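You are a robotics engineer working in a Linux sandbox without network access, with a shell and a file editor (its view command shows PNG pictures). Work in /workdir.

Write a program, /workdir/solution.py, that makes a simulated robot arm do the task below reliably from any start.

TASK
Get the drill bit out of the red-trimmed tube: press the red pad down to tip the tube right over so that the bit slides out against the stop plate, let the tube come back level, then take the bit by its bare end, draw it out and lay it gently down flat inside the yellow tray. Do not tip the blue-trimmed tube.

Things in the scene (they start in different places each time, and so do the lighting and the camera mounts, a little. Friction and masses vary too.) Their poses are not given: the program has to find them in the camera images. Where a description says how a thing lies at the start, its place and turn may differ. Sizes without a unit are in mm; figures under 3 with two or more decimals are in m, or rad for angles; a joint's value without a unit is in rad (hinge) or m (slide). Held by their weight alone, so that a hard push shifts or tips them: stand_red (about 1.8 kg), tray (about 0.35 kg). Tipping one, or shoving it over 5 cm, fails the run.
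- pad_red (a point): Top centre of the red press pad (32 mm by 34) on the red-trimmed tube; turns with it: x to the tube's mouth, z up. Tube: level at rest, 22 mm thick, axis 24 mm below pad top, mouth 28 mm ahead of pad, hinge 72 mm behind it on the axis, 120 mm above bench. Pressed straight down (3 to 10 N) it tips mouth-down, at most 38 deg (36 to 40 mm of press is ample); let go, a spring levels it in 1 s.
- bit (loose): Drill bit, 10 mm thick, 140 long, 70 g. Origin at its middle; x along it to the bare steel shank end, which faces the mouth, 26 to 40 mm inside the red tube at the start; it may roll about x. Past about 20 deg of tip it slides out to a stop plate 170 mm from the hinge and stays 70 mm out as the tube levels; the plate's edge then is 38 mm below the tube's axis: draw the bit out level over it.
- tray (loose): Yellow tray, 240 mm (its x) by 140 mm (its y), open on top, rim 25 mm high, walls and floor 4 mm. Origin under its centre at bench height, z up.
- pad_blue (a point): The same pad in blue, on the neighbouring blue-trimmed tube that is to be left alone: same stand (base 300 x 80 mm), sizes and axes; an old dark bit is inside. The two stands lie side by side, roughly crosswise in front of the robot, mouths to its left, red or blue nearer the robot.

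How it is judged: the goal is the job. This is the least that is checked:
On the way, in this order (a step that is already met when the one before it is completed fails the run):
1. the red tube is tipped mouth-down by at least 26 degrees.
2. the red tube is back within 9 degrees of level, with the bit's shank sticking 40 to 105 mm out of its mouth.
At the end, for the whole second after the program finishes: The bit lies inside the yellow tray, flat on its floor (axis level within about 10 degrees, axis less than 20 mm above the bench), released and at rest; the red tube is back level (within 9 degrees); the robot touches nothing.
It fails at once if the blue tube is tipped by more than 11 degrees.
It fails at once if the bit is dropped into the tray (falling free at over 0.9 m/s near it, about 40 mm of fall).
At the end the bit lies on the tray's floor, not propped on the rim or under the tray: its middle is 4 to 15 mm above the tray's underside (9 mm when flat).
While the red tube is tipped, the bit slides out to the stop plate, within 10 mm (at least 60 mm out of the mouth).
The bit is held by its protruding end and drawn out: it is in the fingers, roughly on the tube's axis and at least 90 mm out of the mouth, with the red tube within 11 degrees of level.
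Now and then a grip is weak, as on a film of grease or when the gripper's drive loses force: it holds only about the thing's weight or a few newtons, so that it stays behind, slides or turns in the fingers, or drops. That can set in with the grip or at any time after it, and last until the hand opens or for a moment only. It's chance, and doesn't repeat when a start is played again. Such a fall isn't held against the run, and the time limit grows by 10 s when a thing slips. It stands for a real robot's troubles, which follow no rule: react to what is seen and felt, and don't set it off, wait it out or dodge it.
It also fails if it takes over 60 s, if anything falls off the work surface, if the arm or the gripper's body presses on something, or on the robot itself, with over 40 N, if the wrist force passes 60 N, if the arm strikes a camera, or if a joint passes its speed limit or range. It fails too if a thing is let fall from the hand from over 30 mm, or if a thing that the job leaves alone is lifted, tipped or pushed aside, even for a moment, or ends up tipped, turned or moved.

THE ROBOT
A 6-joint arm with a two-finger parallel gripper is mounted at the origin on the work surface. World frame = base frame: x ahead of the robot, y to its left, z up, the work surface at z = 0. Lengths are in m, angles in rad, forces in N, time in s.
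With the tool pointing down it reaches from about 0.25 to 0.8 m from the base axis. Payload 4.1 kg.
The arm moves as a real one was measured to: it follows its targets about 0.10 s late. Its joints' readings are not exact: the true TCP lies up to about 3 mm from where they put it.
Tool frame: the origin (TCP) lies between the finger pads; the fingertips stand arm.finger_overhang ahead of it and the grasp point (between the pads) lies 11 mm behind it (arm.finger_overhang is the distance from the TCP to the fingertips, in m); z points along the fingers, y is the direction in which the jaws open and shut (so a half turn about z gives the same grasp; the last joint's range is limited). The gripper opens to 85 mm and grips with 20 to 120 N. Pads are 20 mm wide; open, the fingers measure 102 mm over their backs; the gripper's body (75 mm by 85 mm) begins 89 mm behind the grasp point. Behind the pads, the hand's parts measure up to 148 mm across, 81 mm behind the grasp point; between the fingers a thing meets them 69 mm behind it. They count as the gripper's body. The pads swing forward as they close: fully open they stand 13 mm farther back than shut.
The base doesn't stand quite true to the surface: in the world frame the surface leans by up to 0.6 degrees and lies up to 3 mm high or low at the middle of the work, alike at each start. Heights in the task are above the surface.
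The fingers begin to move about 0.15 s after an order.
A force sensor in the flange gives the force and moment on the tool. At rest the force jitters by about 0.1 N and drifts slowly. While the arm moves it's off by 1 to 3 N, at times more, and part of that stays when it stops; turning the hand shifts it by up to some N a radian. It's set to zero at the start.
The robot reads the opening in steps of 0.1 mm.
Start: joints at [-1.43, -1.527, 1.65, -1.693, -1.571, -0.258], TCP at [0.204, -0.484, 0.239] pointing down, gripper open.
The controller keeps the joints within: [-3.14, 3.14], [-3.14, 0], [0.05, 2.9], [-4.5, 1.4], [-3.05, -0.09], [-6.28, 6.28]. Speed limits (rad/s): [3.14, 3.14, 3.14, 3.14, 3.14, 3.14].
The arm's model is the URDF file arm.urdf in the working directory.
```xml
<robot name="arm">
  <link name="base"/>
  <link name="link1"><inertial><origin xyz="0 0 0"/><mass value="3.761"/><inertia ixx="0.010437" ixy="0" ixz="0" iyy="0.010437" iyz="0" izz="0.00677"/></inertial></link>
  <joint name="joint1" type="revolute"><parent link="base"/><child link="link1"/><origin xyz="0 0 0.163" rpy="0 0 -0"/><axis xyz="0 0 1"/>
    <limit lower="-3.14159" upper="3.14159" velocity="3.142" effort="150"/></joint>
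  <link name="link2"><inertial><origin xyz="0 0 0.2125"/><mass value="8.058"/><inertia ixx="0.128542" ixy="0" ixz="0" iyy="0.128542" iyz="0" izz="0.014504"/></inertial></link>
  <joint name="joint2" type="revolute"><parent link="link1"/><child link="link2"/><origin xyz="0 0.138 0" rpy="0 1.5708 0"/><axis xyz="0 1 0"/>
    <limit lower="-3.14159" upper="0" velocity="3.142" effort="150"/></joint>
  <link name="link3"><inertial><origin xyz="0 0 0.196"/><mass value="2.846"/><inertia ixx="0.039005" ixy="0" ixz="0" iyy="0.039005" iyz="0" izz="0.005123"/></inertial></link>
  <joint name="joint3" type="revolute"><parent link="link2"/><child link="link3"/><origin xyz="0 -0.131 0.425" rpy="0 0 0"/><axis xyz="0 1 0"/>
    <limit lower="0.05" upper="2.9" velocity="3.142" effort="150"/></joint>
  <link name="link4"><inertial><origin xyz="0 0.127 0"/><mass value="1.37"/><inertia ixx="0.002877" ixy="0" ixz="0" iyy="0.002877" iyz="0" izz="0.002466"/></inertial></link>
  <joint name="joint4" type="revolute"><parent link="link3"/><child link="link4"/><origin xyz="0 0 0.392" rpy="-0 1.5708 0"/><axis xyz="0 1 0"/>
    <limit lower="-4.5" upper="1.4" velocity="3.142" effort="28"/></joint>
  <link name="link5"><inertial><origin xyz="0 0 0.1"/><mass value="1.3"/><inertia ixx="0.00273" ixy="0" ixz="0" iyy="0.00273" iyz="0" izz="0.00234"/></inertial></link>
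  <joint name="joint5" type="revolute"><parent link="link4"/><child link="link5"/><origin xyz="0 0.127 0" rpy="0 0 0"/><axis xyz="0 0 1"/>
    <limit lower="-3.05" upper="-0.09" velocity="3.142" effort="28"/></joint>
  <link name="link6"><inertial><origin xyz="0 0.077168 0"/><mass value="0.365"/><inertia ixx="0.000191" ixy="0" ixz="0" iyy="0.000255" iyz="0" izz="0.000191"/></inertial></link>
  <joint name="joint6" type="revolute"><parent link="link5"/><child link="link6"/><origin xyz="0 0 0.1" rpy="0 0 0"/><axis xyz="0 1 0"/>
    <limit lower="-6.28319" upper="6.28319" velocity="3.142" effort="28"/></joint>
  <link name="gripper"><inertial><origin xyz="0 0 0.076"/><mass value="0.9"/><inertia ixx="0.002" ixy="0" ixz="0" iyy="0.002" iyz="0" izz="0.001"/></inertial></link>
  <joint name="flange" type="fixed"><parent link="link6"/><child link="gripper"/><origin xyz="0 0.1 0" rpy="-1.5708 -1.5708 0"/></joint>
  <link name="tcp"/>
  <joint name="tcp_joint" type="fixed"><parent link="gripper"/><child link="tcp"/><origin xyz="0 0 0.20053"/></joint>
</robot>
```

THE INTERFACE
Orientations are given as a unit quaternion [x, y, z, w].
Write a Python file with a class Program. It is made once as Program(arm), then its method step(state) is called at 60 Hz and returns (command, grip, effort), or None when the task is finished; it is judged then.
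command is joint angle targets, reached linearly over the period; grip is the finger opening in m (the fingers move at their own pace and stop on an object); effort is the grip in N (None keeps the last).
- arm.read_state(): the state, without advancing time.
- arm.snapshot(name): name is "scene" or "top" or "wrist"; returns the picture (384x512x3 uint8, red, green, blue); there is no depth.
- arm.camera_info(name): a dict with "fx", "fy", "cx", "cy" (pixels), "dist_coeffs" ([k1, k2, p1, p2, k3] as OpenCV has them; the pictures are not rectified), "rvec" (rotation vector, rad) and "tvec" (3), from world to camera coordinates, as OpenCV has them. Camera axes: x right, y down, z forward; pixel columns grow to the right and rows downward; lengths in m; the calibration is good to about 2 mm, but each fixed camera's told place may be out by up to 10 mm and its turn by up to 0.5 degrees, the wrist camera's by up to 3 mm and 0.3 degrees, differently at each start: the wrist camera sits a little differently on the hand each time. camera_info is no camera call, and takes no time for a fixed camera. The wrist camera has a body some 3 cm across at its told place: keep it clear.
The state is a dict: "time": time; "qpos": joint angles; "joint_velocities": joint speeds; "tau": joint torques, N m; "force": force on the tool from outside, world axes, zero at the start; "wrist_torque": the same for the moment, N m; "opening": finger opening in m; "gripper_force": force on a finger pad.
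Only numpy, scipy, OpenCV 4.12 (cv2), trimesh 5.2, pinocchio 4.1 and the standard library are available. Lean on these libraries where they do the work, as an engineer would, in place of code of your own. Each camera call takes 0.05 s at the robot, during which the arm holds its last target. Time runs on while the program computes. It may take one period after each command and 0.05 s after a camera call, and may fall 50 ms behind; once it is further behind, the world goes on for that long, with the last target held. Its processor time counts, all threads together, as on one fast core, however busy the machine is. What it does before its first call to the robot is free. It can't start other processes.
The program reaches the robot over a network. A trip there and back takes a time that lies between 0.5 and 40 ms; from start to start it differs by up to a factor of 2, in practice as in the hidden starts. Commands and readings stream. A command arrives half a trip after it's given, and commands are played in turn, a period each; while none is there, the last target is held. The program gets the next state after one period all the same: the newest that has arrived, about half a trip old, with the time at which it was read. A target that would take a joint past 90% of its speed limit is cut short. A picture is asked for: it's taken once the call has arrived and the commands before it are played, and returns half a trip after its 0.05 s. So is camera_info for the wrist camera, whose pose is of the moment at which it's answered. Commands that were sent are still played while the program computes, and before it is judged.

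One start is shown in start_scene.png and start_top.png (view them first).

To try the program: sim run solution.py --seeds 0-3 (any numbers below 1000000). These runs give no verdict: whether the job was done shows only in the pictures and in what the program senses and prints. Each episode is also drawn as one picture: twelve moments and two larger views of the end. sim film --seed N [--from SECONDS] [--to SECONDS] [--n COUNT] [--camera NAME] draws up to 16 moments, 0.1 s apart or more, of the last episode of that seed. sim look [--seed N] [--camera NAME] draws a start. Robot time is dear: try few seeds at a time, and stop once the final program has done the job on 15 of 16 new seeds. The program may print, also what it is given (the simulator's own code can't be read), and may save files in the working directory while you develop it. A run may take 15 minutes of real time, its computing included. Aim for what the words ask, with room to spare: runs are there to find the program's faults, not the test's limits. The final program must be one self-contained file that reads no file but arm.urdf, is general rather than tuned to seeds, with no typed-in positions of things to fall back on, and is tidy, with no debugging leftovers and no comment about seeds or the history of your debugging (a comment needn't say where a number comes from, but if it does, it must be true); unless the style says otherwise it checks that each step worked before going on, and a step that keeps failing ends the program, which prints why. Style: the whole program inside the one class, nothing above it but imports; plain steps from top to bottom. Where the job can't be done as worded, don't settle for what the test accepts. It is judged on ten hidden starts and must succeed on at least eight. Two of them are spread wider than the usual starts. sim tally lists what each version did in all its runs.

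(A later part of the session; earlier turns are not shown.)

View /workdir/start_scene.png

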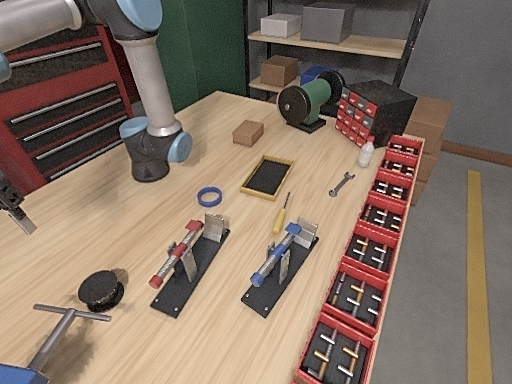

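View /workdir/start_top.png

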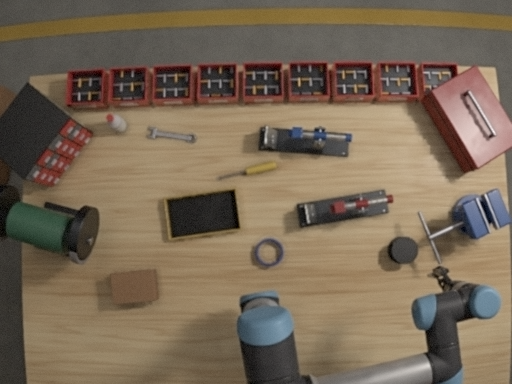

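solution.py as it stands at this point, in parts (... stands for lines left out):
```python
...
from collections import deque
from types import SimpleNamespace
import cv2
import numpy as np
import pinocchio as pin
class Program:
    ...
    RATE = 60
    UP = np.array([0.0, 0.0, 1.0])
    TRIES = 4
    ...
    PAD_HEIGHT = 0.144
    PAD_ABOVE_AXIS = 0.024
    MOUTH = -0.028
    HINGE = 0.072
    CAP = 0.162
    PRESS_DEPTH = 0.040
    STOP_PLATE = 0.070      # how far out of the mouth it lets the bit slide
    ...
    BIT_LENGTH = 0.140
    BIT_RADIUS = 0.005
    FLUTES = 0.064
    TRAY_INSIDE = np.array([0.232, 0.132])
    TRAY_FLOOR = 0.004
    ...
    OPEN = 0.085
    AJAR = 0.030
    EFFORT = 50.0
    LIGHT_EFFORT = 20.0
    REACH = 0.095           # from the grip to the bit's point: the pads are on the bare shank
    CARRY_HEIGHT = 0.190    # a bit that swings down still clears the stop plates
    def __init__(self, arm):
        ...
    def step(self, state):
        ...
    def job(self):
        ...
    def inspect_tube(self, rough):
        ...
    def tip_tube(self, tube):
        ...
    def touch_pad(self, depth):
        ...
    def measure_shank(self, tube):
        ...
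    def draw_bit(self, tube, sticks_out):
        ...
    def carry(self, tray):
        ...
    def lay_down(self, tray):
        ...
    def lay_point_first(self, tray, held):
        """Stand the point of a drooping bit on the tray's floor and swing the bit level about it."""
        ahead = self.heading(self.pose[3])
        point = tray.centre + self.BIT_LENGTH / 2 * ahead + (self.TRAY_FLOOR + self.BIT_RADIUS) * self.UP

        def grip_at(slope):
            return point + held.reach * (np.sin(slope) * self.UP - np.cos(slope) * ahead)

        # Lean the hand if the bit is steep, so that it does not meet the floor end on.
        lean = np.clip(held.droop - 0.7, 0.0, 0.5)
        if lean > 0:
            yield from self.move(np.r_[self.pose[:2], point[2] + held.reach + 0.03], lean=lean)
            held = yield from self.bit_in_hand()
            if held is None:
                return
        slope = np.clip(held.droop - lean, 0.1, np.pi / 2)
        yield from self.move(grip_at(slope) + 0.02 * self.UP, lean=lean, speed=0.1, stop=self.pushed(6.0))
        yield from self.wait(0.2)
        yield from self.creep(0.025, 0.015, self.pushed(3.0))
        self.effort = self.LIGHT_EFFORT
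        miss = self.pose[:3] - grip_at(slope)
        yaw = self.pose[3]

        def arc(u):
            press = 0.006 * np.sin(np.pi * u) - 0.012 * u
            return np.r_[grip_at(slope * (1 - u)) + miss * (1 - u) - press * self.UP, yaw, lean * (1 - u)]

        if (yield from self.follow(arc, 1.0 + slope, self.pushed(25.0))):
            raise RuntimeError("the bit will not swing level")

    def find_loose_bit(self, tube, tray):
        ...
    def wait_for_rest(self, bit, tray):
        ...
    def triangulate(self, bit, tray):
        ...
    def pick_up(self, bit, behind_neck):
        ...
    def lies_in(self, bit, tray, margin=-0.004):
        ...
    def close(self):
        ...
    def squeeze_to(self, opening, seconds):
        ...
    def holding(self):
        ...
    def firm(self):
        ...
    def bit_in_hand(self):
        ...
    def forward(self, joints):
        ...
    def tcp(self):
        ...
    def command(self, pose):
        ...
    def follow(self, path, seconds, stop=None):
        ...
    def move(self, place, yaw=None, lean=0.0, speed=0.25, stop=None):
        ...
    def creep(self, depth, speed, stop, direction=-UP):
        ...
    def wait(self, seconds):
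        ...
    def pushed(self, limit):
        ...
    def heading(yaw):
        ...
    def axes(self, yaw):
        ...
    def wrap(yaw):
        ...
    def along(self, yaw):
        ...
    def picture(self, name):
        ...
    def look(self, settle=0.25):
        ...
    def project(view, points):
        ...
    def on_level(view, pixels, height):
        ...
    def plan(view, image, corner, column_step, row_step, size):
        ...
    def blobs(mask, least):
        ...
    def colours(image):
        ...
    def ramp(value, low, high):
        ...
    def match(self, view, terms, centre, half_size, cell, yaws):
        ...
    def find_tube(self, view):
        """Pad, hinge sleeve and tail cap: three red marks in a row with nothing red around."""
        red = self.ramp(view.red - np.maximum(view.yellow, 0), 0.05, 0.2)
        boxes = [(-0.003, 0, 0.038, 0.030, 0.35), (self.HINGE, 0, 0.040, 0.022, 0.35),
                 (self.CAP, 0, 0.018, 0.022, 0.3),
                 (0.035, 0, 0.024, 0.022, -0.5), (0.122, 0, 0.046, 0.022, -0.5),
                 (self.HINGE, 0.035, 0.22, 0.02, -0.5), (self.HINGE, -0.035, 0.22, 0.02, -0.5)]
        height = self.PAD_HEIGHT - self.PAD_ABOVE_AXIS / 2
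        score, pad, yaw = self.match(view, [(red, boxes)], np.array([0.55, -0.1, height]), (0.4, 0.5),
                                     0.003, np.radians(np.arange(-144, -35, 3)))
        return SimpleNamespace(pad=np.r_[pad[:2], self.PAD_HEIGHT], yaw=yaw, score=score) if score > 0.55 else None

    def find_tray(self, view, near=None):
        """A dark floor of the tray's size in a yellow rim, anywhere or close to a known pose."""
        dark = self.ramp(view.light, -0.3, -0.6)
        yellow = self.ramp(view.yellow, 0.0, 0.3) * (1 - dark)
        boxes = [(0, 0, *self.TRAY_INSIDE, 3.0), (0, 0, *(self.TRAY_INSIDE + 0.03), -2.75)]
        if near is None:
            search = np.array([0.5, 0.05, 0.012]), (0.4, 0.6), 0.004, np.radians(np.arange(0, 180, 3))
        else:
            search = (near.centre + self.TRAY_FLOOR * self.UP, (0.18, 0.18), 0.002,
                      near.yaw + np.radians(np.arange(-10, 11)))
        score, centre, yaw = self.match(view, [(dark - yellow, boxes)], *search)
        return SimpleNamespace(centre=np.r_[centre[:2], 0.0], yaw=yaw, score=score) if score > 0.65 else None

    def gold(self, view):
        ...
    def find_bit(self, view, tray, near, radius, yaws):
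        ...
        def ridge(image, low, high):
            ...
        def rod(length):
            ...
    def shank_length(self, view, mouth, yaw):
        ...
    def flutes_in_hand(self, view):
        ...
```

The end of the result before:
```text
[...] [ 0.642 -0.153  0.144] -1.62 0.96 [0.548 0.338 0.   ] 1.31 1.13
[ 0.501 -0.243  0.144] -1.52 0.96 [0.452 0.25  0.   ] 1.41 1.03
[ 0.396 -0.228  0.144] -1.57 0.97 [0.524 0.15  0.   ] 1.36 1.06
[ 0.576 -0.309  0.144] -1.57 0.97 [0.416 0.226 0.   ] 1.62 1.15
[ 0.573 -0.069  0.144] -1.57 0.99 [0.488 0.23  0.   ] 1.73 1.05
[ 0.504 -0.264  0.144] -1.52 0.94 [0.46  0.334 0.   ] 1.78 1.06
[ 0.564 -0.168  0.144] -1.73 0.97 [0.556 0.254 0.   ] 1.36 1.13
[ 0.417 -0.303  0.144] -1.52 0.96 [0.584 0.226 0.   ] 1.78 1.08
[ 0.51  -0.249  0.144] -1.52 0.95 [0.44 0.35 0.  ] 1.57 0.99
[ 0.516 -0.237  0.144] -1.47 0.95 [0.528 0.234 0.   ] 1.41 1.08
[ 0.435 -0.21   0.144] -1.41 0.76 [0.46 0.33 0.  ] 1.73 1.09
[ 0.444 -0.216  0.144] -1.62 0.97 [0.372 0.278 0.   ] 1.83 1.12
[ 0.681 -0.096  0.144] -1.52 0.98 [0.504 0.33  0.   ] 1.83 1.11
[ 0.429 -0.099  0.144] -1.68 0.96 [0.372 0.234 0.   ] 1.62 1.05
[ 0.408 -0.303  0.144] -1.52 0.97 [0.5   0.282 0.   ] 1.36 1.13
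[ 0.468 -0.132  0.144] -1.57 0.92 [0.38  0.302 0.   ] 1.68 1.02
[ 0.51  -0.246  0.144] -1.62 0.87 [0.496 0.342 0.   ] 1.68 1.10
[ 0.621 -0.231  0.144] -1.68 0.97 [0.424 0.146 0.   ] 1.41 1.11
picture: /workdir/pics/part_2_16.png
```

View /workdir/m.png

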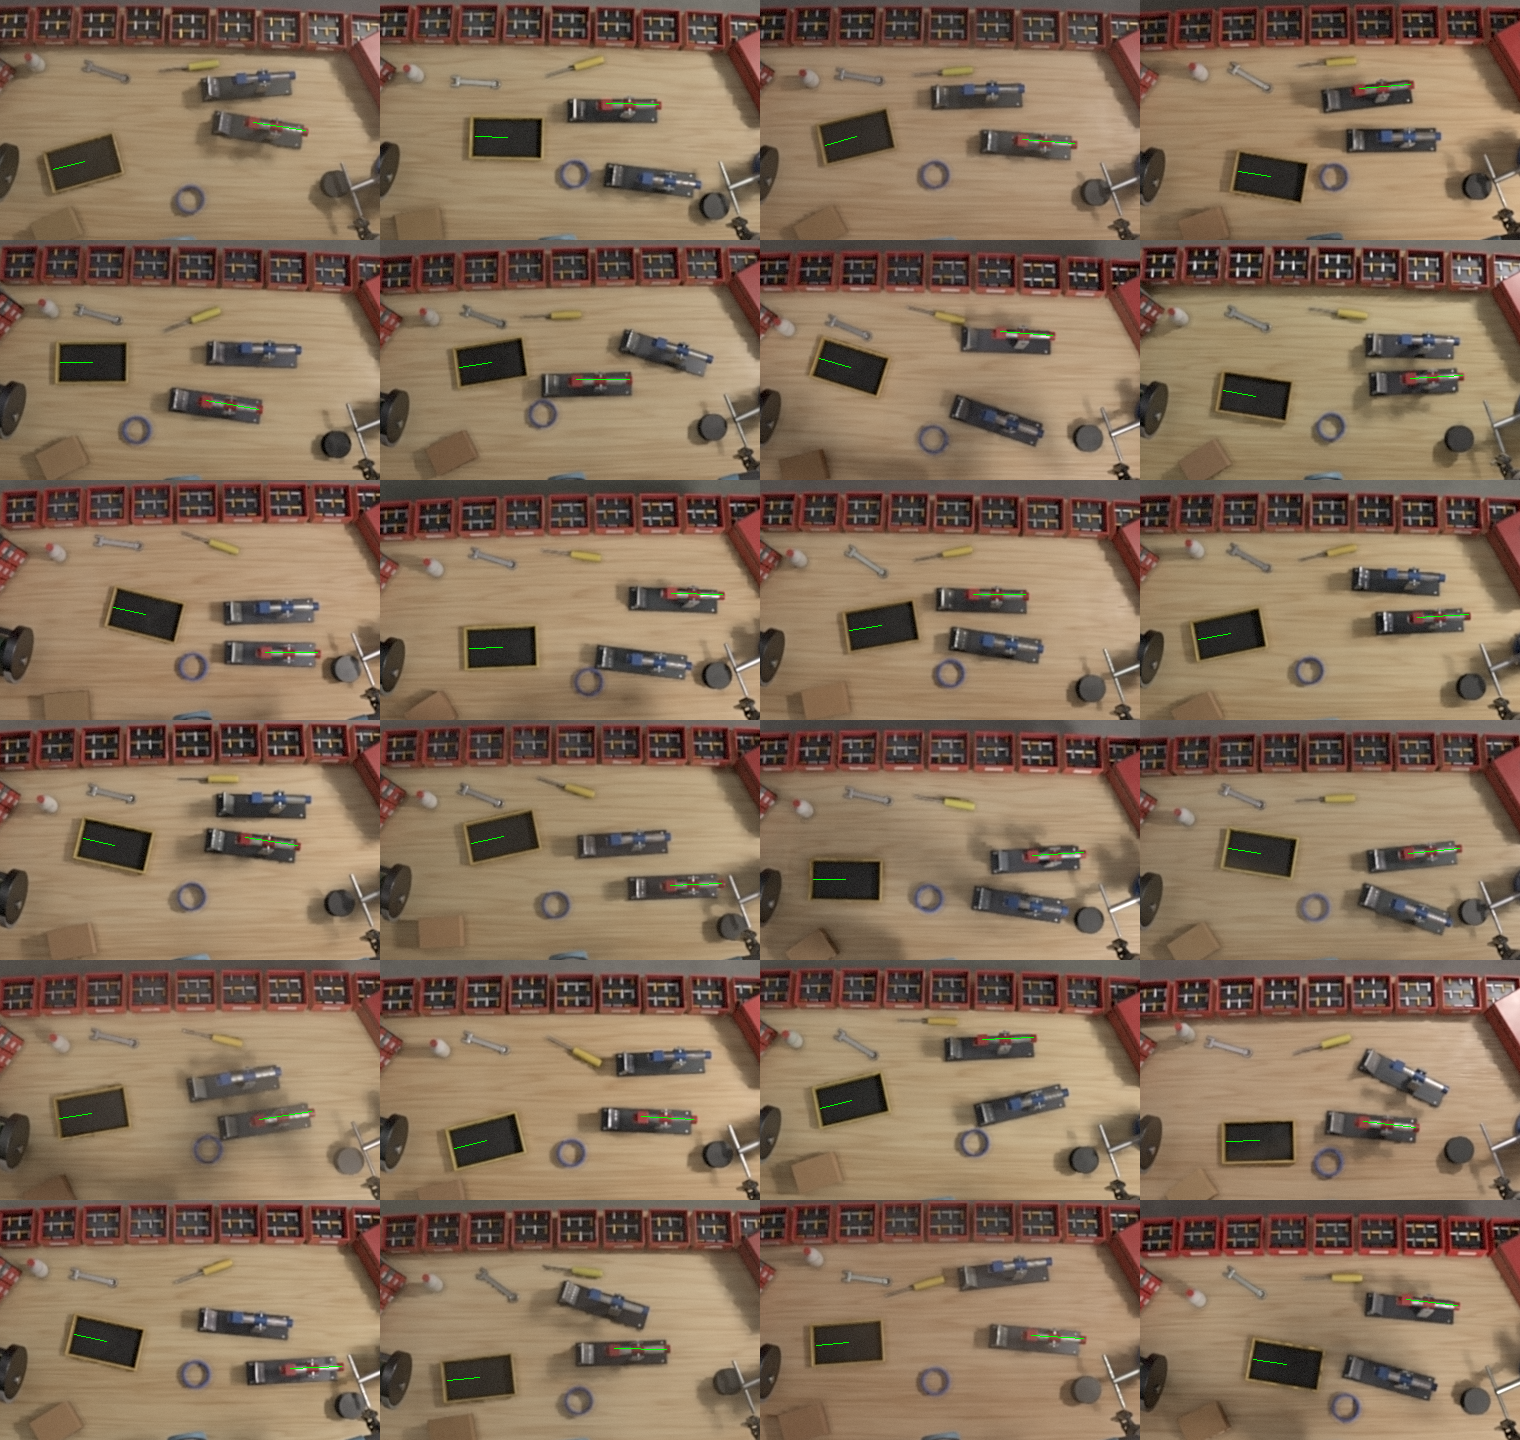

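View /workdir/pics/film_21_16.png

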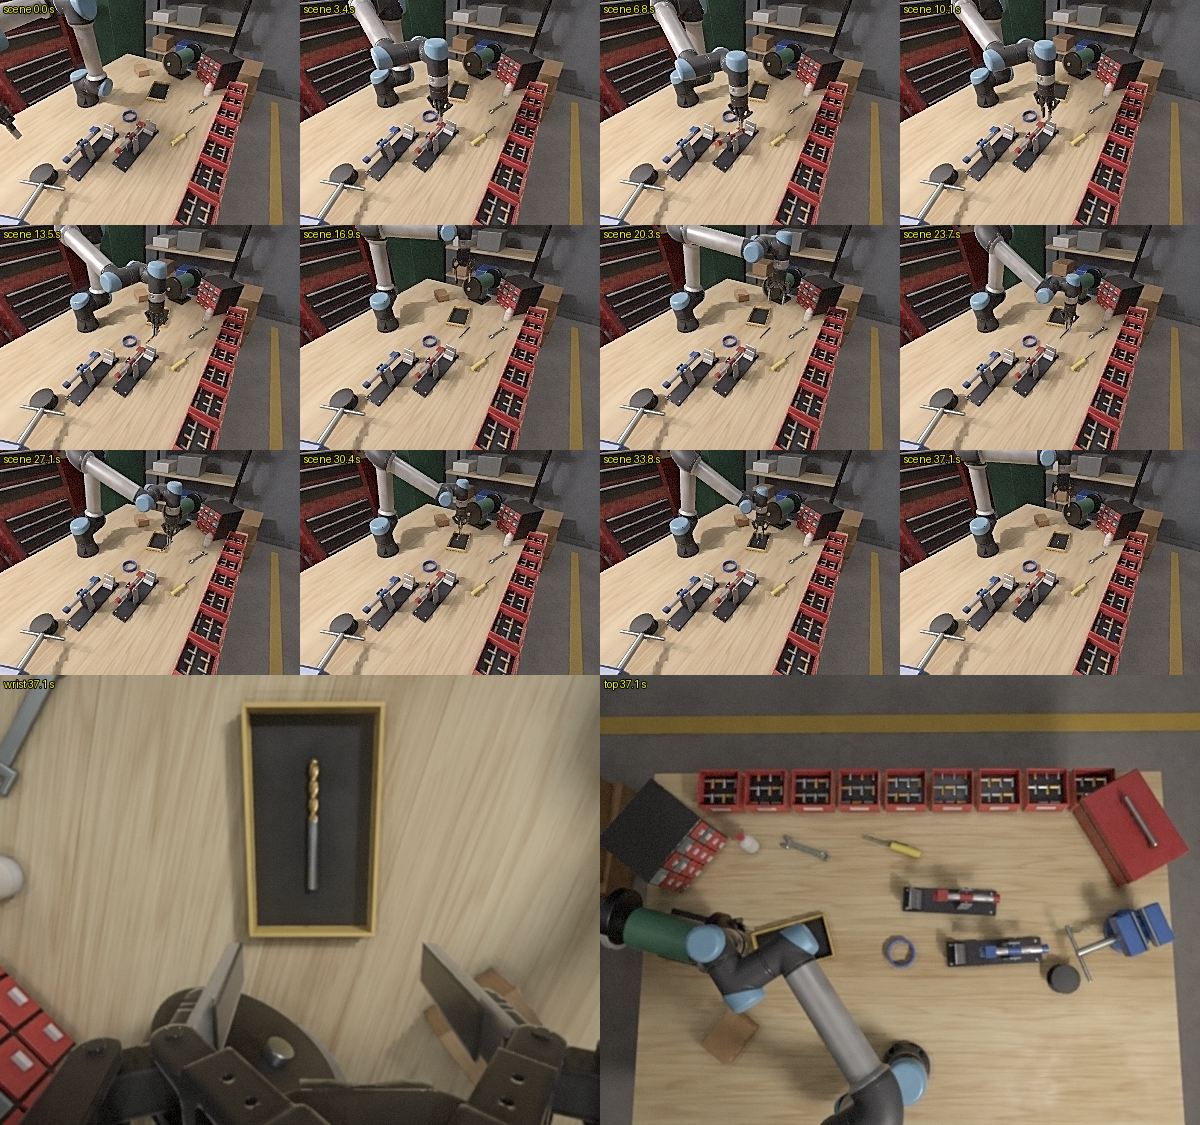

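```bash
cd /workdir; python - <<'E'
import re
s=open('solution.py').read()
def rep(a,b):
    global s
    assert a in s,a
    s=s.replace(a,b)
rep('''point[2] + held.reach + 0.03], lean=lean)
''','''point[2] + held.reach + 0.03], lean=lean,
                                 stop=self.pushed(12.0))
            lean = self.pose[4]
''')
s=s.replace(", score=score","");s=re.sub(r"        self\.last = .*\n","",s)
open('solution.py','w').write(s)
E
awk 'length>120' solution.py; cat solution.py
```

View /workdir/pics/part_2_16.png

```text
"""Tip the drill bit out of the red tube, draw it out and lay it in the yellow tray."""
from collections import deque
from types import SimpleNamespace

import cv2
import numpy as np
import pinocchio as pin


class Program:
    """The job is a generator that yields once per control period; see job().

    A hand pose is (x, y, z, yaw, lean). Yaw is the heading of the tool's x axis, the side
    that carries the camera and that a held bit points to; lean raises that axis.
    Lengths are in m, angles in rad, forces in N.
    """

    RATE = 60
    UP = np.array([0.0, 0.0, 1.0])
    TRIES = 4

    # The tube. Distances along it run from the pad's centre towards the tail.
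    PAD_HEIGHT = 0.144
    PAD_ABOVE_AXIS = 0.024
    MOUTH = -0.028
    HINGE = 0.072
    CAP = 0.162
    PRESS_DEPTH = 0.040
    STOP_PLATE = 0.070      # how far out of the mouth it lets the bit slide

    # The bit and the tray.
    BIT_LENGTH = 0.140
    BIT_RADIUS = 0.005
    FLUTES = 0.064
    TRAY_INSIDE = np.array([0.232, 0.132])
    TRAY_FLOOR = 0.004

    # The hand.
    OPEN = 0.085
    AJAR = 0.030
    EFFORT = 50.0
    LIGHT_EFFORT = 20.0
    REACH = 0.095           # from the grip to the bit's point: the pads are on the bare shank
    CARRY_HEIGHT = 0.190    # a bit that swings down still clears the stop plates

    def __init__(self, arm):
        self.arm = arm
        self.model = pin.buildModelFromUrdf("arm.urdf")
        self.data = self.model.createData()
        self.tcp_id = self.model.getFrameId("tcp")
        self.state = self.joints = self.pose = None
        self.grip, self.effort = self.OPEN, self.EFFORT
        self.forces = deque(maxlen=10)
        self.steps = self.job()

    def step(self, state):
        self.state = state
        self.forces.append(np.array(state["force"]))
        try:
            next(self.steps)
        except StopIteration:
            return None
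        except RuntimeError as reason:
            print(f"Stopped: {reason}")
            return None
        return self.joints, self.grip, self.effort

    # ------------------------------------------------------------------ the job

    def job(self):
        self.joints = np.array(self.state["qpos"])
        start = self.forward(self.joints)
        self.pose = np.r_[start.translation, np.arctan2(*start.rotation[1::-1, 0]), 0.0]

        # 1. Find the red tube and the tray from above, then look at the tube closely.
        top = self.picture("top")
        rough, tray = self.find_tube(top), self.find_tray(top)
        if rough is None or tray is None:
            raise RuntimeError(f"the top camera does not see the {'tray' if rough else 'red tube'}")
        tube = yield from self.inspect_tube(rough)
        tray.centre[:2] += tube.pad[:2] - rough.pad[:2]    # takes out the top camera's offset

        # 2. Tip the bit out to the stop plate, take it by its bare end and draw it out.
        sticks_out = 0.0
        for _ in range(self.TRIES):
            if sticks_out < 0.060:
                yield from self.tip_tube(tube)
                sticks_out = min((yield from self.measure_shank(tube)), self.STOP_PLATE)
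            if sticks_out < 0.060:
                print("The bit has not slid out to the stop plate.")
                continue
            if (yield from self.draw_bit(tube, sticks_out)):
                break
            print("The grip did not hold while drawing the bit.")
            sticks_out = yield from self.measure_shank(tube)
            if sticks_out < 0.015:    # it has fallen out of the tube
                break
        else:
            raise RuntimeError("the bit could not be got out of the tube")

        # 3. Lay it in the tray and check; if it was lost on the way, pick it up again.
        for behind_neck in (0.030, 0.050, 0.012, None):
            if (yield from self.carry(tray)):
                yield from self.lay_down(tray)
            bit = yield from self.find_loose_bit(tube, tray)
            if self.lies_in(bit, tray):
                print("Done: the bit lies in the tray.")
                return
            if behind_neck:
                print("The bit is not in the tray: picking it up.")
                yield from self.pick_up(bit, behind_neck)
        raise RuntimeError("the bit could not be laid in the tray")

    def inspect_tube(self, rough):
        """Locate the tube by its three red parts, with the wrist camera over it."""
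        yield from self.move(rough.pad + 0.045 * self.heading(rough.yaw) + 0.11 * self.UP, rough.yaw)
        view = yield from self.look()
        blobs = self.blobs(view.red - np.maximum(view.yellow, 0) > 0.25, 100)
        parts = []
        for along, drop in ((0.0, 0.0), (self.HINGE, self.PAD_ABOVE_AXIS), (self.CAP, self.PAD_ABOVE_AXIS)):
            expected = rough.pad + along * self.heading(rough.yaw) - drop * self.UP
            seen = [self.on_level(view, blob, expected[2]).mean(0) for blob in blobs]
            nearest = min(seen, key=lambda point: np.linalg.norm(point - expected), default=None)
            if nearest is None or np.linalg.norm(nearest - expected) > 0.04:
                raise RuntimeError("the wrist camera does not see the red tube")
            parts.append(nearest)
        pad, hinge, cap = parts
        yaw = np.arctan2(*(cap - pad)[1::-1])
        pad[:2] += self.heading(yaw)[:2] * ((hinge - pad) @ self.heading(yaw) - self.HINGE)
        return SimpleNamespace(pad=pad, yaw=yaw, tailward=self.heading(yaw))

    def tip_tube(self, tube):
        """Press the pad down with the shut fingers, let it rise, and feel that it is level."""
        self.grip = 0.0
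        yield from self.move(tube.pad + (self.arm.finger_overhang + 0.03) * self.UP, tube.yaw)
        yield from self.move(tube.pad + (self.arm.finger_overhang + 0.01) * self.UP)
        level = yield from self.touch_pad(0.022)
        yield from self.move(level - self.PRESS_DEPTH * self.UP, speed=0.03, stop=self.pushed(20.0))
        yield from self.wait(0.7)
        if level[2] - self.tcp()[2] < 0.8 * self.PRESS_DEPTH:
            yield from self.move(level + 0.03 * self.UP, speed=0.03)
            raise RuntimeError("the tube jams before it is tipped right over")
        yield from self.move(level + 0.004 * self.UP, speed=0.03)
        yield from self.wait(0.3)
        again = yield from self.touch_pad(0.012)
        tube.pad[2] = again[2] - self.arm.finger_overhang
        yield from self.move(again + 0.02 * self.UP)

    def touch_pad(self, depth):
        """Feel down for the pad; returns the TCP's place at the touch."""
        yield from self.wait(0.2)
        pushed = self.pushed(3.0)
        if not (yield from self.creep(depth, 0.015, lambda: self.state["gripper_force"] > 0.3 or pushed())):
            raise RuntimeError("the pad is not where it should be with the tube level")
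        return self.pose[:3]

    def measure_shank(self, tube):
        """How far the bit sticks out of the mouth."""
        self.grip = 0.06
        yield from self.move(tube.pad - 0.075 * tube.tailward + 0.03 * self.UP, tube.yaw)
        view = yield from self.look()
        mouth = tube.pad + self.MOUTH * tube.tailward - self.PAD_ABOVE_AXIS * self.UP
        return self.shank_length(view, mouth, tube.yaw + np.pi)

    def draw_bit(self, tube, sticks_out):
        """Grip the shank and draw the bit out level. False if it may be left in the tube."""
        mouth = tube.pad + self.MOUTH * tube.tailward - self.PAD_ABOVE_AXIS * self.UP
        at = mouth - (sticks_out - self.BIT_LENGTH + self.REACH) * tube.tailward
        at[2] -= 0.1 * max(sticks_out - self.STOP_PLATE, 0.0)    # more than half out, it sags
        self.grip = self.AJAR
        yield from self.move(at + 0.025 * self.UP)
        if (yield from self.move(at, speed=0.06, stop=self.pushed(10.0))):
            raise RuntimeError("the fingers meet something on the way to the shank")
        yield from self.close()
        if not self.holding():    # what was seen at the mouth lies below it: the bit has fallen
            return True

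        # Draw until the flutes show, and see whether the bit has come along.
        part_way = mouth - (self.REACH - 0.6 * self.FLUTES) * tube.tailward
        if self.firm() and (part_way - at) @ tube.tailward < 0:
            yield from self.move(part_way, speed=0.05, stop=lambda: not self.firm())
        flutes = self.flutes_in_hand((yield from self.look(0.15)))
        lag = flutes[0] + self.FLUTES - self.REACH if flutes else np.inf
        if not self.firm() or lag > 0.010:
            if self.holding() and flutes:    # put it back, or it would hang from the mouth
                back = max((self.pose[:3] - at) @ -tube.tailward - max(lag, 0.0), 0.0)
                yield from self.move(self.pose[:3] + back * tube.tailward, speed=0.05, stop=self.pushed(10.0))
            self.grip = self.AJAR
            yield from self.wait(0.4)
            return False

        # Draw it clear of the mouth; if it lags now, go on until its point is out.
        clear = mouth - (self.REACH + max(lag, 0.0) + 0.015) * tube.tailward
        for _ in range(2):
            if (yield from self.move(clear, speed=0.06, stop=self.pushed(15.0))):
                raise RuntimeError("the bit jams in the tube")
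            flutes = self.flutes_in_hand((yield from self.look(0.15)))
            if not self.holding():
                return False
            if not flutes or flutes[0] + self.FLUTES < (mouth - clear) @ tube.tailward - 0.005:
                break
            clear = mouth - (flutes[0] + self.FLUTES + 0.020) * tube.tailward
        return True

    def carry(self, tray):
        """Bring the bit over the tray, lengthwise. False if it is lost on the way."""
        yaw = self.along(tray.yaw)
        over = tray.centre - (self.REACH - self.BIT_LENGTH / 2) * self.heading(yaw)
        if self.holding():
            if (yield from self.move(np.r_[self.pose[:2], self.CARRY_HEIGHT], speed=0.12, stop=self.pushed(20.0))):
                raise RuntimeError("the bit catches on something as it is lifted")
        if self.holding():
            yield from self.move(np.r_[over[:2], self.CARRY_HEIGHT - 0.02], yaw, speed=0.18)
        return self.holding()

    def lay_down(self, tray):
        """Lower the bit to the tray's floor, watching how it lies in the fingers, and let go."""
        floor = tray.centre[2] + self.TRAY_FLOOR + self.arm.finger_overhang
        for height in (0.13, 0.06, 0.012):
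            yield from self.move(np.r_[self.pose[:2], floor + height], speed=0.08, stop=self.pushed(6.0))
            held = yield from self.bit_in_hand()
            if held is None:
                return
            if held.droop > 0.3:
                print("The bit has turned in the fingers: laying it down point first.")
                yield from self.lay_point_first(tray, held)
                break
            middle = self.pose[:3] + (held.reach - self.BIT_LENGTH / 2) * self.heading(self.pose[3])
            if np.linalg.norm((tray.centre - middle)[:2]) > 0.015:
                yield from self.move(self.pose[:3] + (tray.centre - middle) * [1, 1, 0], speed=0.1)
        self.effort = self.LIGHT_EFFORT    # lets the floor square the bit in the fingers
        yield from self.wait(0.3)
        if not (yield from self.creep(self.pose[2] - floor + 0.012, 0.010, self.pushed(5.0))):
            raise RuntimeError("the tray's floor is not felt")
        yield from self.move(self.pose[:3] + 0.0008 * self.UP)
        yield from self.squeeze_to(0.014, 0.6)
        self.grip = self.AJAR
        yield from self.wait(0.3)

    def lay_point_first(self, tray, held):
        """Stand the point of a drooping bit on the tray's floor and swing the bit level about it."""
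        ahead = self.heading(self.pose[3])
        point = tray.centre + self.BIT_LENGTH / 2 * ahead + (self.TRAY_FLOOR + self.BIT_RADIUS) * self.UP

        def grip_at(slope):
            return point + held.reach * (np.sin(slope) * self.UP - np.cos(slope) * ahead)

        # Lean the hand if the bit is steep, so that it does not meet the floor end on.
        lean = np.clip(held.droop - 0.7, 0.0, 0.5)
        if lean > 0:
            yield from self.move(np.r_[self.pose[:2], point[2] + held.reach + 0.03], lean=lean,
                                 stop=self.pushed(12.0))
            lean = self.pose[4]
            held = yield from self.bit_in_hand()
            if held is None:
                return
        slope = np.clip(held.droop - lean, 0.1, np.pi / 2)
        yield from self.move(grip_at(slope) + 0.02 * self.UP, lean=lean, speed=0.1, stop=self.pushed(6.0))
        yield from self.wait(0.2)
        yield from self.creep(0.025, 0.015, self.pushed(3.0))
        self.effort = self.LIGHT_EFFORT
        miss = self.pose[:3] - grip_at(slope)
        yaw = self.pose[3]

        def arc(u):
            press = 0.006 * np.sin(np.pi * u) - 0.012 * u
            return np.r_[grip_at(slope * (1 - u)) + miss * (1 - u) - press * self.UP, yaw, lean * (1 - u)]

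        if (yield from self.follow(arc, 1.0 + slope, self.pushed(25.0))):
            raise RuntimeError("the bit will not swing level")

    def find_loose_bit(self, tube, tray):
        """Look for the bit in the tray and along the way there."""
        self.grip = self.AJAR
        yield from self.move(np.r_[self.pose[:2], 0.22], lean=self.pose[4])
        self.grip = self.OPEN
        plate = tube.pad - 0.10 * tube.tailward
        places = list(np.linspace(tray.centre, plate, 2 + int(np.linalg.norm((plate - tray.centre)[:2]) / 0.15)))
        for place in sorted(places, key=lambda p: np.linalg.norm((p - self.pose[:3])[:2])):
            yaw = self.along(tray.yaw) if place is places[0] else tube.yaw
            yield from self.move(np.r_[(place - 0.05 * self.heading(yaw))[:2], 0.26], yaw)
            view = yield from self.look()
            if place is places[0]:
                seen = self.find_tray(view, tray) or tray
                tray.centre, tray.yaw = seen.centre, seen.yaw
            bit = self.find_bit(view, tray, np.r_[place[:2], 0.009], 0.2, np.radians(np.arange(0, 360, 6)))
            if bit:
                bit = yield from self.wait_for_rest(bit, tray)
            if bit and not self.lies_in(bit, tray, 0.008):
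                bit = yield from self.triangulate(bit, tray)
            if bit:
                return bit
        raise RuntimeError("the bit is nowhere to be seen")

    def wait_for_rest(self, bit, tray):
        """Watch the bit until it stops rolling. None if it rolls out of sight."""
        for _ in range(15):
            view = yield from self.look(0.3)
            before, bit = bit, self.find_bit(view, tray, bit.neck, 0.08, bit.yaw + np.radians(np.arange(-18, 19, 6)))
            if bit is None or np.linalg.norm(bit.neck - before.neck) < 0.0015:
                return bit
        raise RuntimeError("the bit does not come to rest")

    def triangulate(self, bit, tray):
        """The bit's place and slope from a picture on either side, as it may be propped up; or None."""
< truncated lines 306-350 >
...t(0.4)

    def squeeze_to(self, opening, seconds):
        for self.grip in np.linspace(min(self.state["opening"], 0.018), opening, int(seconds * self.RATE)):
            yield

    def holding(self):
        return self.grip == 0.0 and 0.0015 < self.state["opening"] < 0.014

    def firm(self):
        return self.holding() and self.state["gripper_force"] > 0.4 * self.effort

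    def bit_in_hand(self):
        """The held bit's reach from the grip to its point and its droop in the fingers, or None."""
        view = yield from self.look(0.15)
        if not self.holding():
            return None
        flutes = self.flutes_in_hand(view)
        if flutes is None:    # hidden behind the fingers
            return SimpleNamespace(reach=self.REACH, droop=np.pi / 2)
        eye_x, _, eye_z = view.tool.actInv(view.place)
        reach, droop = np.meshgrid(np.arange(0.05, 0.14, 0.002), np.arange(-0.1, 2.3, 0.02))
        misfit = ((reach - self.REACH) / 0.02) ** 2
        for seen, along, side in zip(flutes, (reach - self.FLUTES, reach), (-1, 1)):
            x = along * np.cos(droop) + side * 0.5 * self.BIT_RADIUS * np.sin(droop)
            apparent = eye_x + (x - eye_x) * eye_z / (eye_z - along * np.sin(droop))
            misfit += ((np.clip(apparent, 0.012, 0.115) - seen) / 0.002) ** 2
        best = np.argmin(misfit)
        return SimpleNamespace(reach=reach.flat[best], droop=droop.flat[best])

    # ------------------------------------------------------------------ motion

    def forward(self, joints):
        pin.framesForwardKinematics(self.model, self.data, np.asarray(joints))
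        return self.data.oMf[self.tcp_id].copy()

    def tcp(self):
        return self.forward(self.state["qpos"]).translation

    def command(self, pose):
        """Make a hand pose the target, by Newton steps from the last joint targets."""
        goal = pin.SE3(pin.rpy.rpyToMatrix(np.pi, -pose[4], pose[3]), pose[:3])
        joints = self.joints
        for _ in range(8):
            error = pin.log6(self.forward(joints).actInv(goal)).vector
            if np.abs(error).max() < 1e-6:
                self.joints, self.pose = joints, pose
                return
            jacobian = pin.computeFrameJacobian(self.model, self.data, joints, self.tcp_id)
            joints = joints + np.linalg.solve(jacobian, error)
        raise RuntimeError(f"the place {np.round(pose[:3], 3)} is out of reach")

    def follow(self, path, seconds, stop=None):
        """Run smoothly along path(0..1). True if stop() cut it short."""
        for t in np.linspace(0, 1, int(seconds * self.RATE) + 1)[1:]:
            if stop and stop():
                self.command(np.r_[self.tcp(), self.pose[3:]])
                return True
            self.command(path(t ** 3 * (10 - 15 * t + 6 * t * t)))
            yield
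        return False

    def move(self, place, yaw=None, lean=0.0, speed=0.25, stop=None):
        """Move in a straight line at the given mean speed. True if stop() cut it short."""
        start = self.pose
        change = np.r_[place, start[3] if yaw is None else yaw, lean] - start
        distance = np.linalg.norm(change[:3])
        seconds = max(0.15, distance / speed, np.sqrt(3.0 * distance), abs(change[3]) + 1.6 * abs(change[4]))
        return (yield from self.follow(lambda u: start + u * change, seconds, stop))

    def creep(self, depth, speed, stop, direction=-UP):
        """Advance at a steady speed until stop(), and stay there. False if that never comes."""
        start, way = self.pose, np.r_[direction, 0.0, 0.0]
        for gone in np.minimum(np.arange(0, depth + 0.15 * speed, speed / self.RATE), depth):
            if stop():
                self.command(start + (self.tcp() - start[:3]) @ direction * way)
                return True
            self.command(start + gone * way)
            yield
        return False

    def wait(self, seconds):
        for _ in range(round(seconds * self.RATE)):
            yield

    def pushed(self, limit):
        """A test for the force having changed by more than the limit from what it is now."""
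        rest = np.mean(self.forces, 0)
        return lambda: np.linalg.norm(np.mean(list(self.forces)[-3:], 0) - rest) > limit

    @staticmethod
    def heading(yaw):
        return np.array([np.cos(yaw), np.sin(yaw), 0.0])

    def axes(self, yaw):
        return np.array([self.heading(yaw), self.heading(yaw + np.pi / 2)])

    @staticmethod
    def wrap(yaw):
        """The same heading within half a turn of the robot's right, which suits the last joint."""
        return (yaw + 1.5 * np.pi) % (2 * np.pi) - 1.5 * np.pi

    def along(self, yaw):
        """Of the two hand yaws along a line, the nearer."""
        return min(self.wrap(yaw), self.wrap(yaw + np.pi), key=lambda option: abs(option - self.pose[3]))

    # ------------------------------------------------------------------ cameras

    def picture(self, name):
        image, info = self.arm.snapshot(name), self.arm.camera_info(name)
        rotation = cv2.Rodrigues(np.array(info["rvec"], float))[0]
        light, red, yellow = self.colours(cv2.GaussianBlur(image.astype(np.float32), (0, 0), 0.8) + 10.0)
        return SimpleNamespace(
            light=light, red=red, yellow=yellow,
            matrix=np.array([[info["fx"], 0, info["cx"]], [0, info["fy"], info["cy"]], [0, 0, 1]]),
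            distortion=np.array(info["dist_coeffs"], float),
            rotation=rotation, place=-rotation.T @ np.array(info["tvec"]),
            tool=self.forward(self.arm.read_state()["qpos"]))

    def look(self, settle=0.25):
        yield from self.wait(settle)
        return self.picture("wrist")

    @staticmethod
    def project(view, points):
        local = (np.array(points) - view.place) @ view.rotation.T
        return cv2.projectPoints(local, np.zeros(3), np.zeros(3), view.matrix, view.distortion)[0][:, 0]

    @staticmethod
    def on_level(view, pixels, height):
        """The world points at the given height that the pixels show."""
        ideal = cv2.undistortPoints(np.float64(pixels)[:, None], view.matrix, view.distortion)[:, 0]
        rays = np.c_[ideal, np.ones(len(pixels))] @ view.rotation
        return view.place + rays * (height - view.place[2]) / rays[:, 2:]

    @staticmethod
    def plan(view, image, corner, column_step, row_step, size):
        """Resample an image on a flat grid in the world; size is (columns, rows)."""
        grid_to_ray = view.rotation @ np.c_[column_step, row_step, corner - view.place]
        maps = cv2.initUndistortRectifyMap(view.matrix, view.distortion, np.linalg.inv(grid_to_ray),
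                                           np.eye(3), size, cv2.CV_32FC1)
        return cv2.remap(image, *maps, cv2.INTER_LINEAR)

    @staticmethod
    def blobs(mask, least):
        """The pixels (column, row) of each connected region of at least the given area."""
        count, labels, stats, _ = cv2.connectedComponentsWithStats(mask.astype(np.uint8))
        return [np.argwhere(labels == i)[:, ::-1] for i in range(1, count) if stats[i, cv2.CC_STAT_AREA] >= least]

    # ------------------------------------------------------------------ finding things

    @staticmethod
    def colours(image):
        """Log brightness, red against green and green against blue, all 0 on the wooden bench."""
        pixels = image[::4, ::4].reshape(-1, 3)
        ratio = pixels[:, 0] / pixels[:, 1]
        wood = pixels[(pixels[:, 0] > 1.15 * pixels[:, 2]) & (ratio < 1.4)]
        bench = np.median(wood[wood[:, 1] >= np.percentile(wood[:, 1], 40)], 0)
        red, green, blue = cv2.split(np.log(image / bench))
        return (red + green) / 2, red - green, green - blue

    @staticmethod
    def ramp(value, low, high):
        return np.clip((value - low) / (high - low), 0, 1)

    def match(self, view, terms, centre, half_size, cell, yaws):
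        """Best (score, place, yaw) of a pattern on a level patch of the world.

        A term is a feature image and its boxes (x, y, length, width, weight) in the pattern's
        frame, and scores the weighted sum of the feature's means over them. Terms multiply.
        """
        corner = centre - np.r_[half_size, 0.0]
        size = tuple(int(2 * half / cell) for half in half_size)
        plans, patterns = [], []
        for feature, boxes in terms:
            radius = int(max(np.hypot(abs(x) + l / 2, abs(y) + w / 2) for x, y, l, w, _ in boxes) / cell) + 1
            along, across = np.meshgrid(*2 * [np.arange(-radius, radius + 1) * cell])
            pattern = np.zeros(along.shape, np.float32)
            for x, y, length, width, weight in boxes:
                box = (np.abs(along - x) <= length / 2) & (np.abs(across - y) <= width / 2)
                pattern += weight * box / box.sum()
            patterns.append(pattern)
            plans.append(self.plan(view, feature, corner, [cell, 0, 0], [0, cell, 0], size))
        results = []
        for yaw in yaws:
            scores = 1.0
            for plan, pattern in zip(plans, patterns):
                turn = cv2.getRotationMatrix2D(2 * (len(pattern) // 2,), -np.degrees(yaw), 1.0)
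                kernel = cv2.warpAffine(pattern, turn, pattern.shape)
                scores = scores * np.maximum(cv2.filter2D(plan, -1, kernel, borderType=cv2.BORDER_CONSTANT), 0)
            _, score, _, at = cv2.minMaxLoc(scores)
            results.append((score, corner + cell * np.r_[at, 0], yaw))
        return max(results, key=lambda result: result[0])

    def find_tube(self, view):
        """Pad, hinge sleeve and tail cap: three red marks in a row with nothing red around."""
        red = self.ramp(view.red - np.maximum(view.yellow, 0), 0.05, 0.2)
        boxes = [(-0.003, 0, 0.038, 0.030, 0.35), (self.HINGE, 0, 0.040, 0.022, 0.35),
                 (self.CAP, 0, 0.018, 0.022, 0.3),
                 (0.035, 0, 0.024, 0.022, -0.5), (0.122, 0, 0.046, 0.022, -0.5),
                 (self.HINGE, 0.035, 0.22, 0.02, -0.5), (self.HINGE, -0.035, 0.22, 0.02, -0.5)]
        height = self.PAD_HEIGHT - self.PAD_ABOVE_AXIS / 2
        score, pad, yaw = self.match(view, [(red, boxes)], np.array([0.55, -0.1, height]), (0.4, 0.5),
                                     0.003, np.radians(np.arange(-144, -35, 3)))
        return SimpleNamespace(pad=np.r_[pad[:2], self.PAD_HEIGHT], yaw=yaw) if score > 0.55 else None

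    def find_tray(self, view, near=None):
        """A dark floor of the tray's size in a yellow rim, anywhere or close to a known pose."""
        dark = self.ramp(view.light, -0.3, -0.6)
        yellow = self.ramp(view.yellow, 0.0, 0.3) * (1 - dark)
        boxes = [(0, 0, *self.TRAY_INSIDE, 3.0), (0, 0, *(self.TRAY_INSIDE + 0.03), -2.75)]
        if near is None:
            search = np.array([0.5, 0.05, 0.012]), (0.4, 0.6), 0.004, np.radians(np.arange(0, 180, 3))
        else:
            search = (near.centre + self.TRAY_FLOOR * self.UP, (0.18, 0.18), 0.002,
                      near.yaw + np.radians(np.arange(-10, 11)))
        score, centre, yaw = self.match(view, [(dark - yellow, boxes)], *search)
        return SimpleNamespace(centre=np.r_[centre[:2], 0.0], yaw=yaw) if score > 0.65 else None

    def gold(self, view):
        return self.ramp(view.yellow, 0.02, 0.10) * self.ramp(view.red - view.yellow, 0.2, 0.1)

    def find_bit(self, view, tray, near, radius, yaws):
        """The bit's neck, where a thin gold rod runs on as a thin steel one, and its axis; or None."""
        width = int(0.020 * view.matrix[0, 0] / (view.place[2] - near[2])) | 1
        disc = cv2.getStructuringElement(cv2.MORPH_ELLIPSE, (width, width))

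        def ridge(image, low, high):
            return self.ramp(cv2.morphologyEx(image, cv2.MORPH_TOPHAT, disc), low, high)

        # The tray's rim is a thin gold line too: there, only the flutes' twist counts.
        outline = np.array([[1, 1], [1, -1], [-1, -1], [-1, 1]]) * self.TRAY_INSIDE / 2 @ self.axes(tray.yaw)
        clear = np.ones_like(view.light)
        for height in (0.0, 0.025):
            corners = self.project(view, tray.centre + outline + height * self.UP)
            cv2.polylines(clear, [np.int32(corners)], True, 0.0, int(1.5 * width))
        twist = self.ramp(np.sqrt(np.abs(cv2.cornerMinEigenVal(view.light, width // 2 | 1))), 0.025, 0.055)
        flutes = self.gold(view) * ridge(view.yellow, 0.03, 0.13) * np.maximum(clear, twist)
        fingertips = self.project(view, [view.tool.act(np.array([0.01, 0.0, 0.0]))])[0]
        flutes[int(fingertips[1]):] = 0

        # Steel is grey, or darker than the bench where it mirrors it.
        grey = self.ramp(view.yellow, -0.04, -0.12)
        shank = np.max([grey * ridge(view.light, 0.1, 0.4), grey * ridge(-view.yellow, 0.06, 0.14),
                        0.8 * clear * self.ramp(view.yellow, 0.08, 0.03) * ridge(-view.light, 0.08, 0.25)], 0)

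        def rod(length):
            return [(length / 2, 0, abs(length), 0.005, 0.5), (length / 2, 0, abs(length), 0.010, 0.5),
                    (-0.2 * length, 0, 0.02, 0.006, -0.5)]

        terms = [(flutes, rod(0.052)), (shank, rod(-0.058))]
        _, neck, yaw = self.match(view, terms, near, (radius, radius), 0.0025, yaws)
        score, neck, yaw = self.match(view, terms, neck, (0.07, 0.07), 0.001, yaw + np.radians(np.arange(-5, 5.1, 0.5)))
        return SimpleNamespace(neck=neck, yaw=yaw, axis=self.heading(yaw)) if score > 0.3 else None

    def shank_length(self, view, mouth, yaw):
        """How far from the mouth a rod stands out from what is on both sides of it."""
        across = self.heading(yaw + np.pi / 2)
        strip = self.plan(view, cv2.merge([view.light, view.yellow]), mouth - 0.008 * across,
                          0.001 * across, 0.001 * self.heading(yaw), (17, 120))
        left, right = strip[:, :2].mean(1, keepdims=True), strip[:, -2:].mean(1, keepdims=True)
        excess = strip - np.clip(strip, np.minimum(left, right), np.maximum(left, right))
        contrast = np.linalg.norm(excess * [1, 2], axis=2)[:, 3:-3].max(1)
        evidence = np.cumsum(np.minimum(contrast, 0.22) - 0.1)
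        unbroken = np.logical_and.accumulate(np.maximum.accumulate(evidence) - evidence < 1.2)
        return 0.001 * np.argmax(evidence[unbroken])

    def flutes_in_hand(self, view):
        """Where the flutes appear to begin and end along the tool's x axis, or None."""
        x_axis, y_axis, _ = view.tool.rotation.T
        corner = view.tool.translation + 0.012 * x_axis - 0.022 * y_axis
        strip = self.plan(view, self.gold(view), corner, 0.001 * x_axis, 0.001 * y_axis, (104, 40))
        thin = cv2.morphologyEx(strip, cv2.MORPH_TOPHAT, np.ones((17, 1), np.uint8))[7:-7]
        joined = cv2.morphologyEx(thin, cv2.MORPH_CLOSE, np.ones((1, 9), np.uint8))
        blob = max(self.blobs(joined > 0.5, 25), key=len, default=None)
        return None if blob is None else (0.012 + 0.001 * blob[:, 0].min(), 0.012 + 0.001 * blob[:, 0].max())
```

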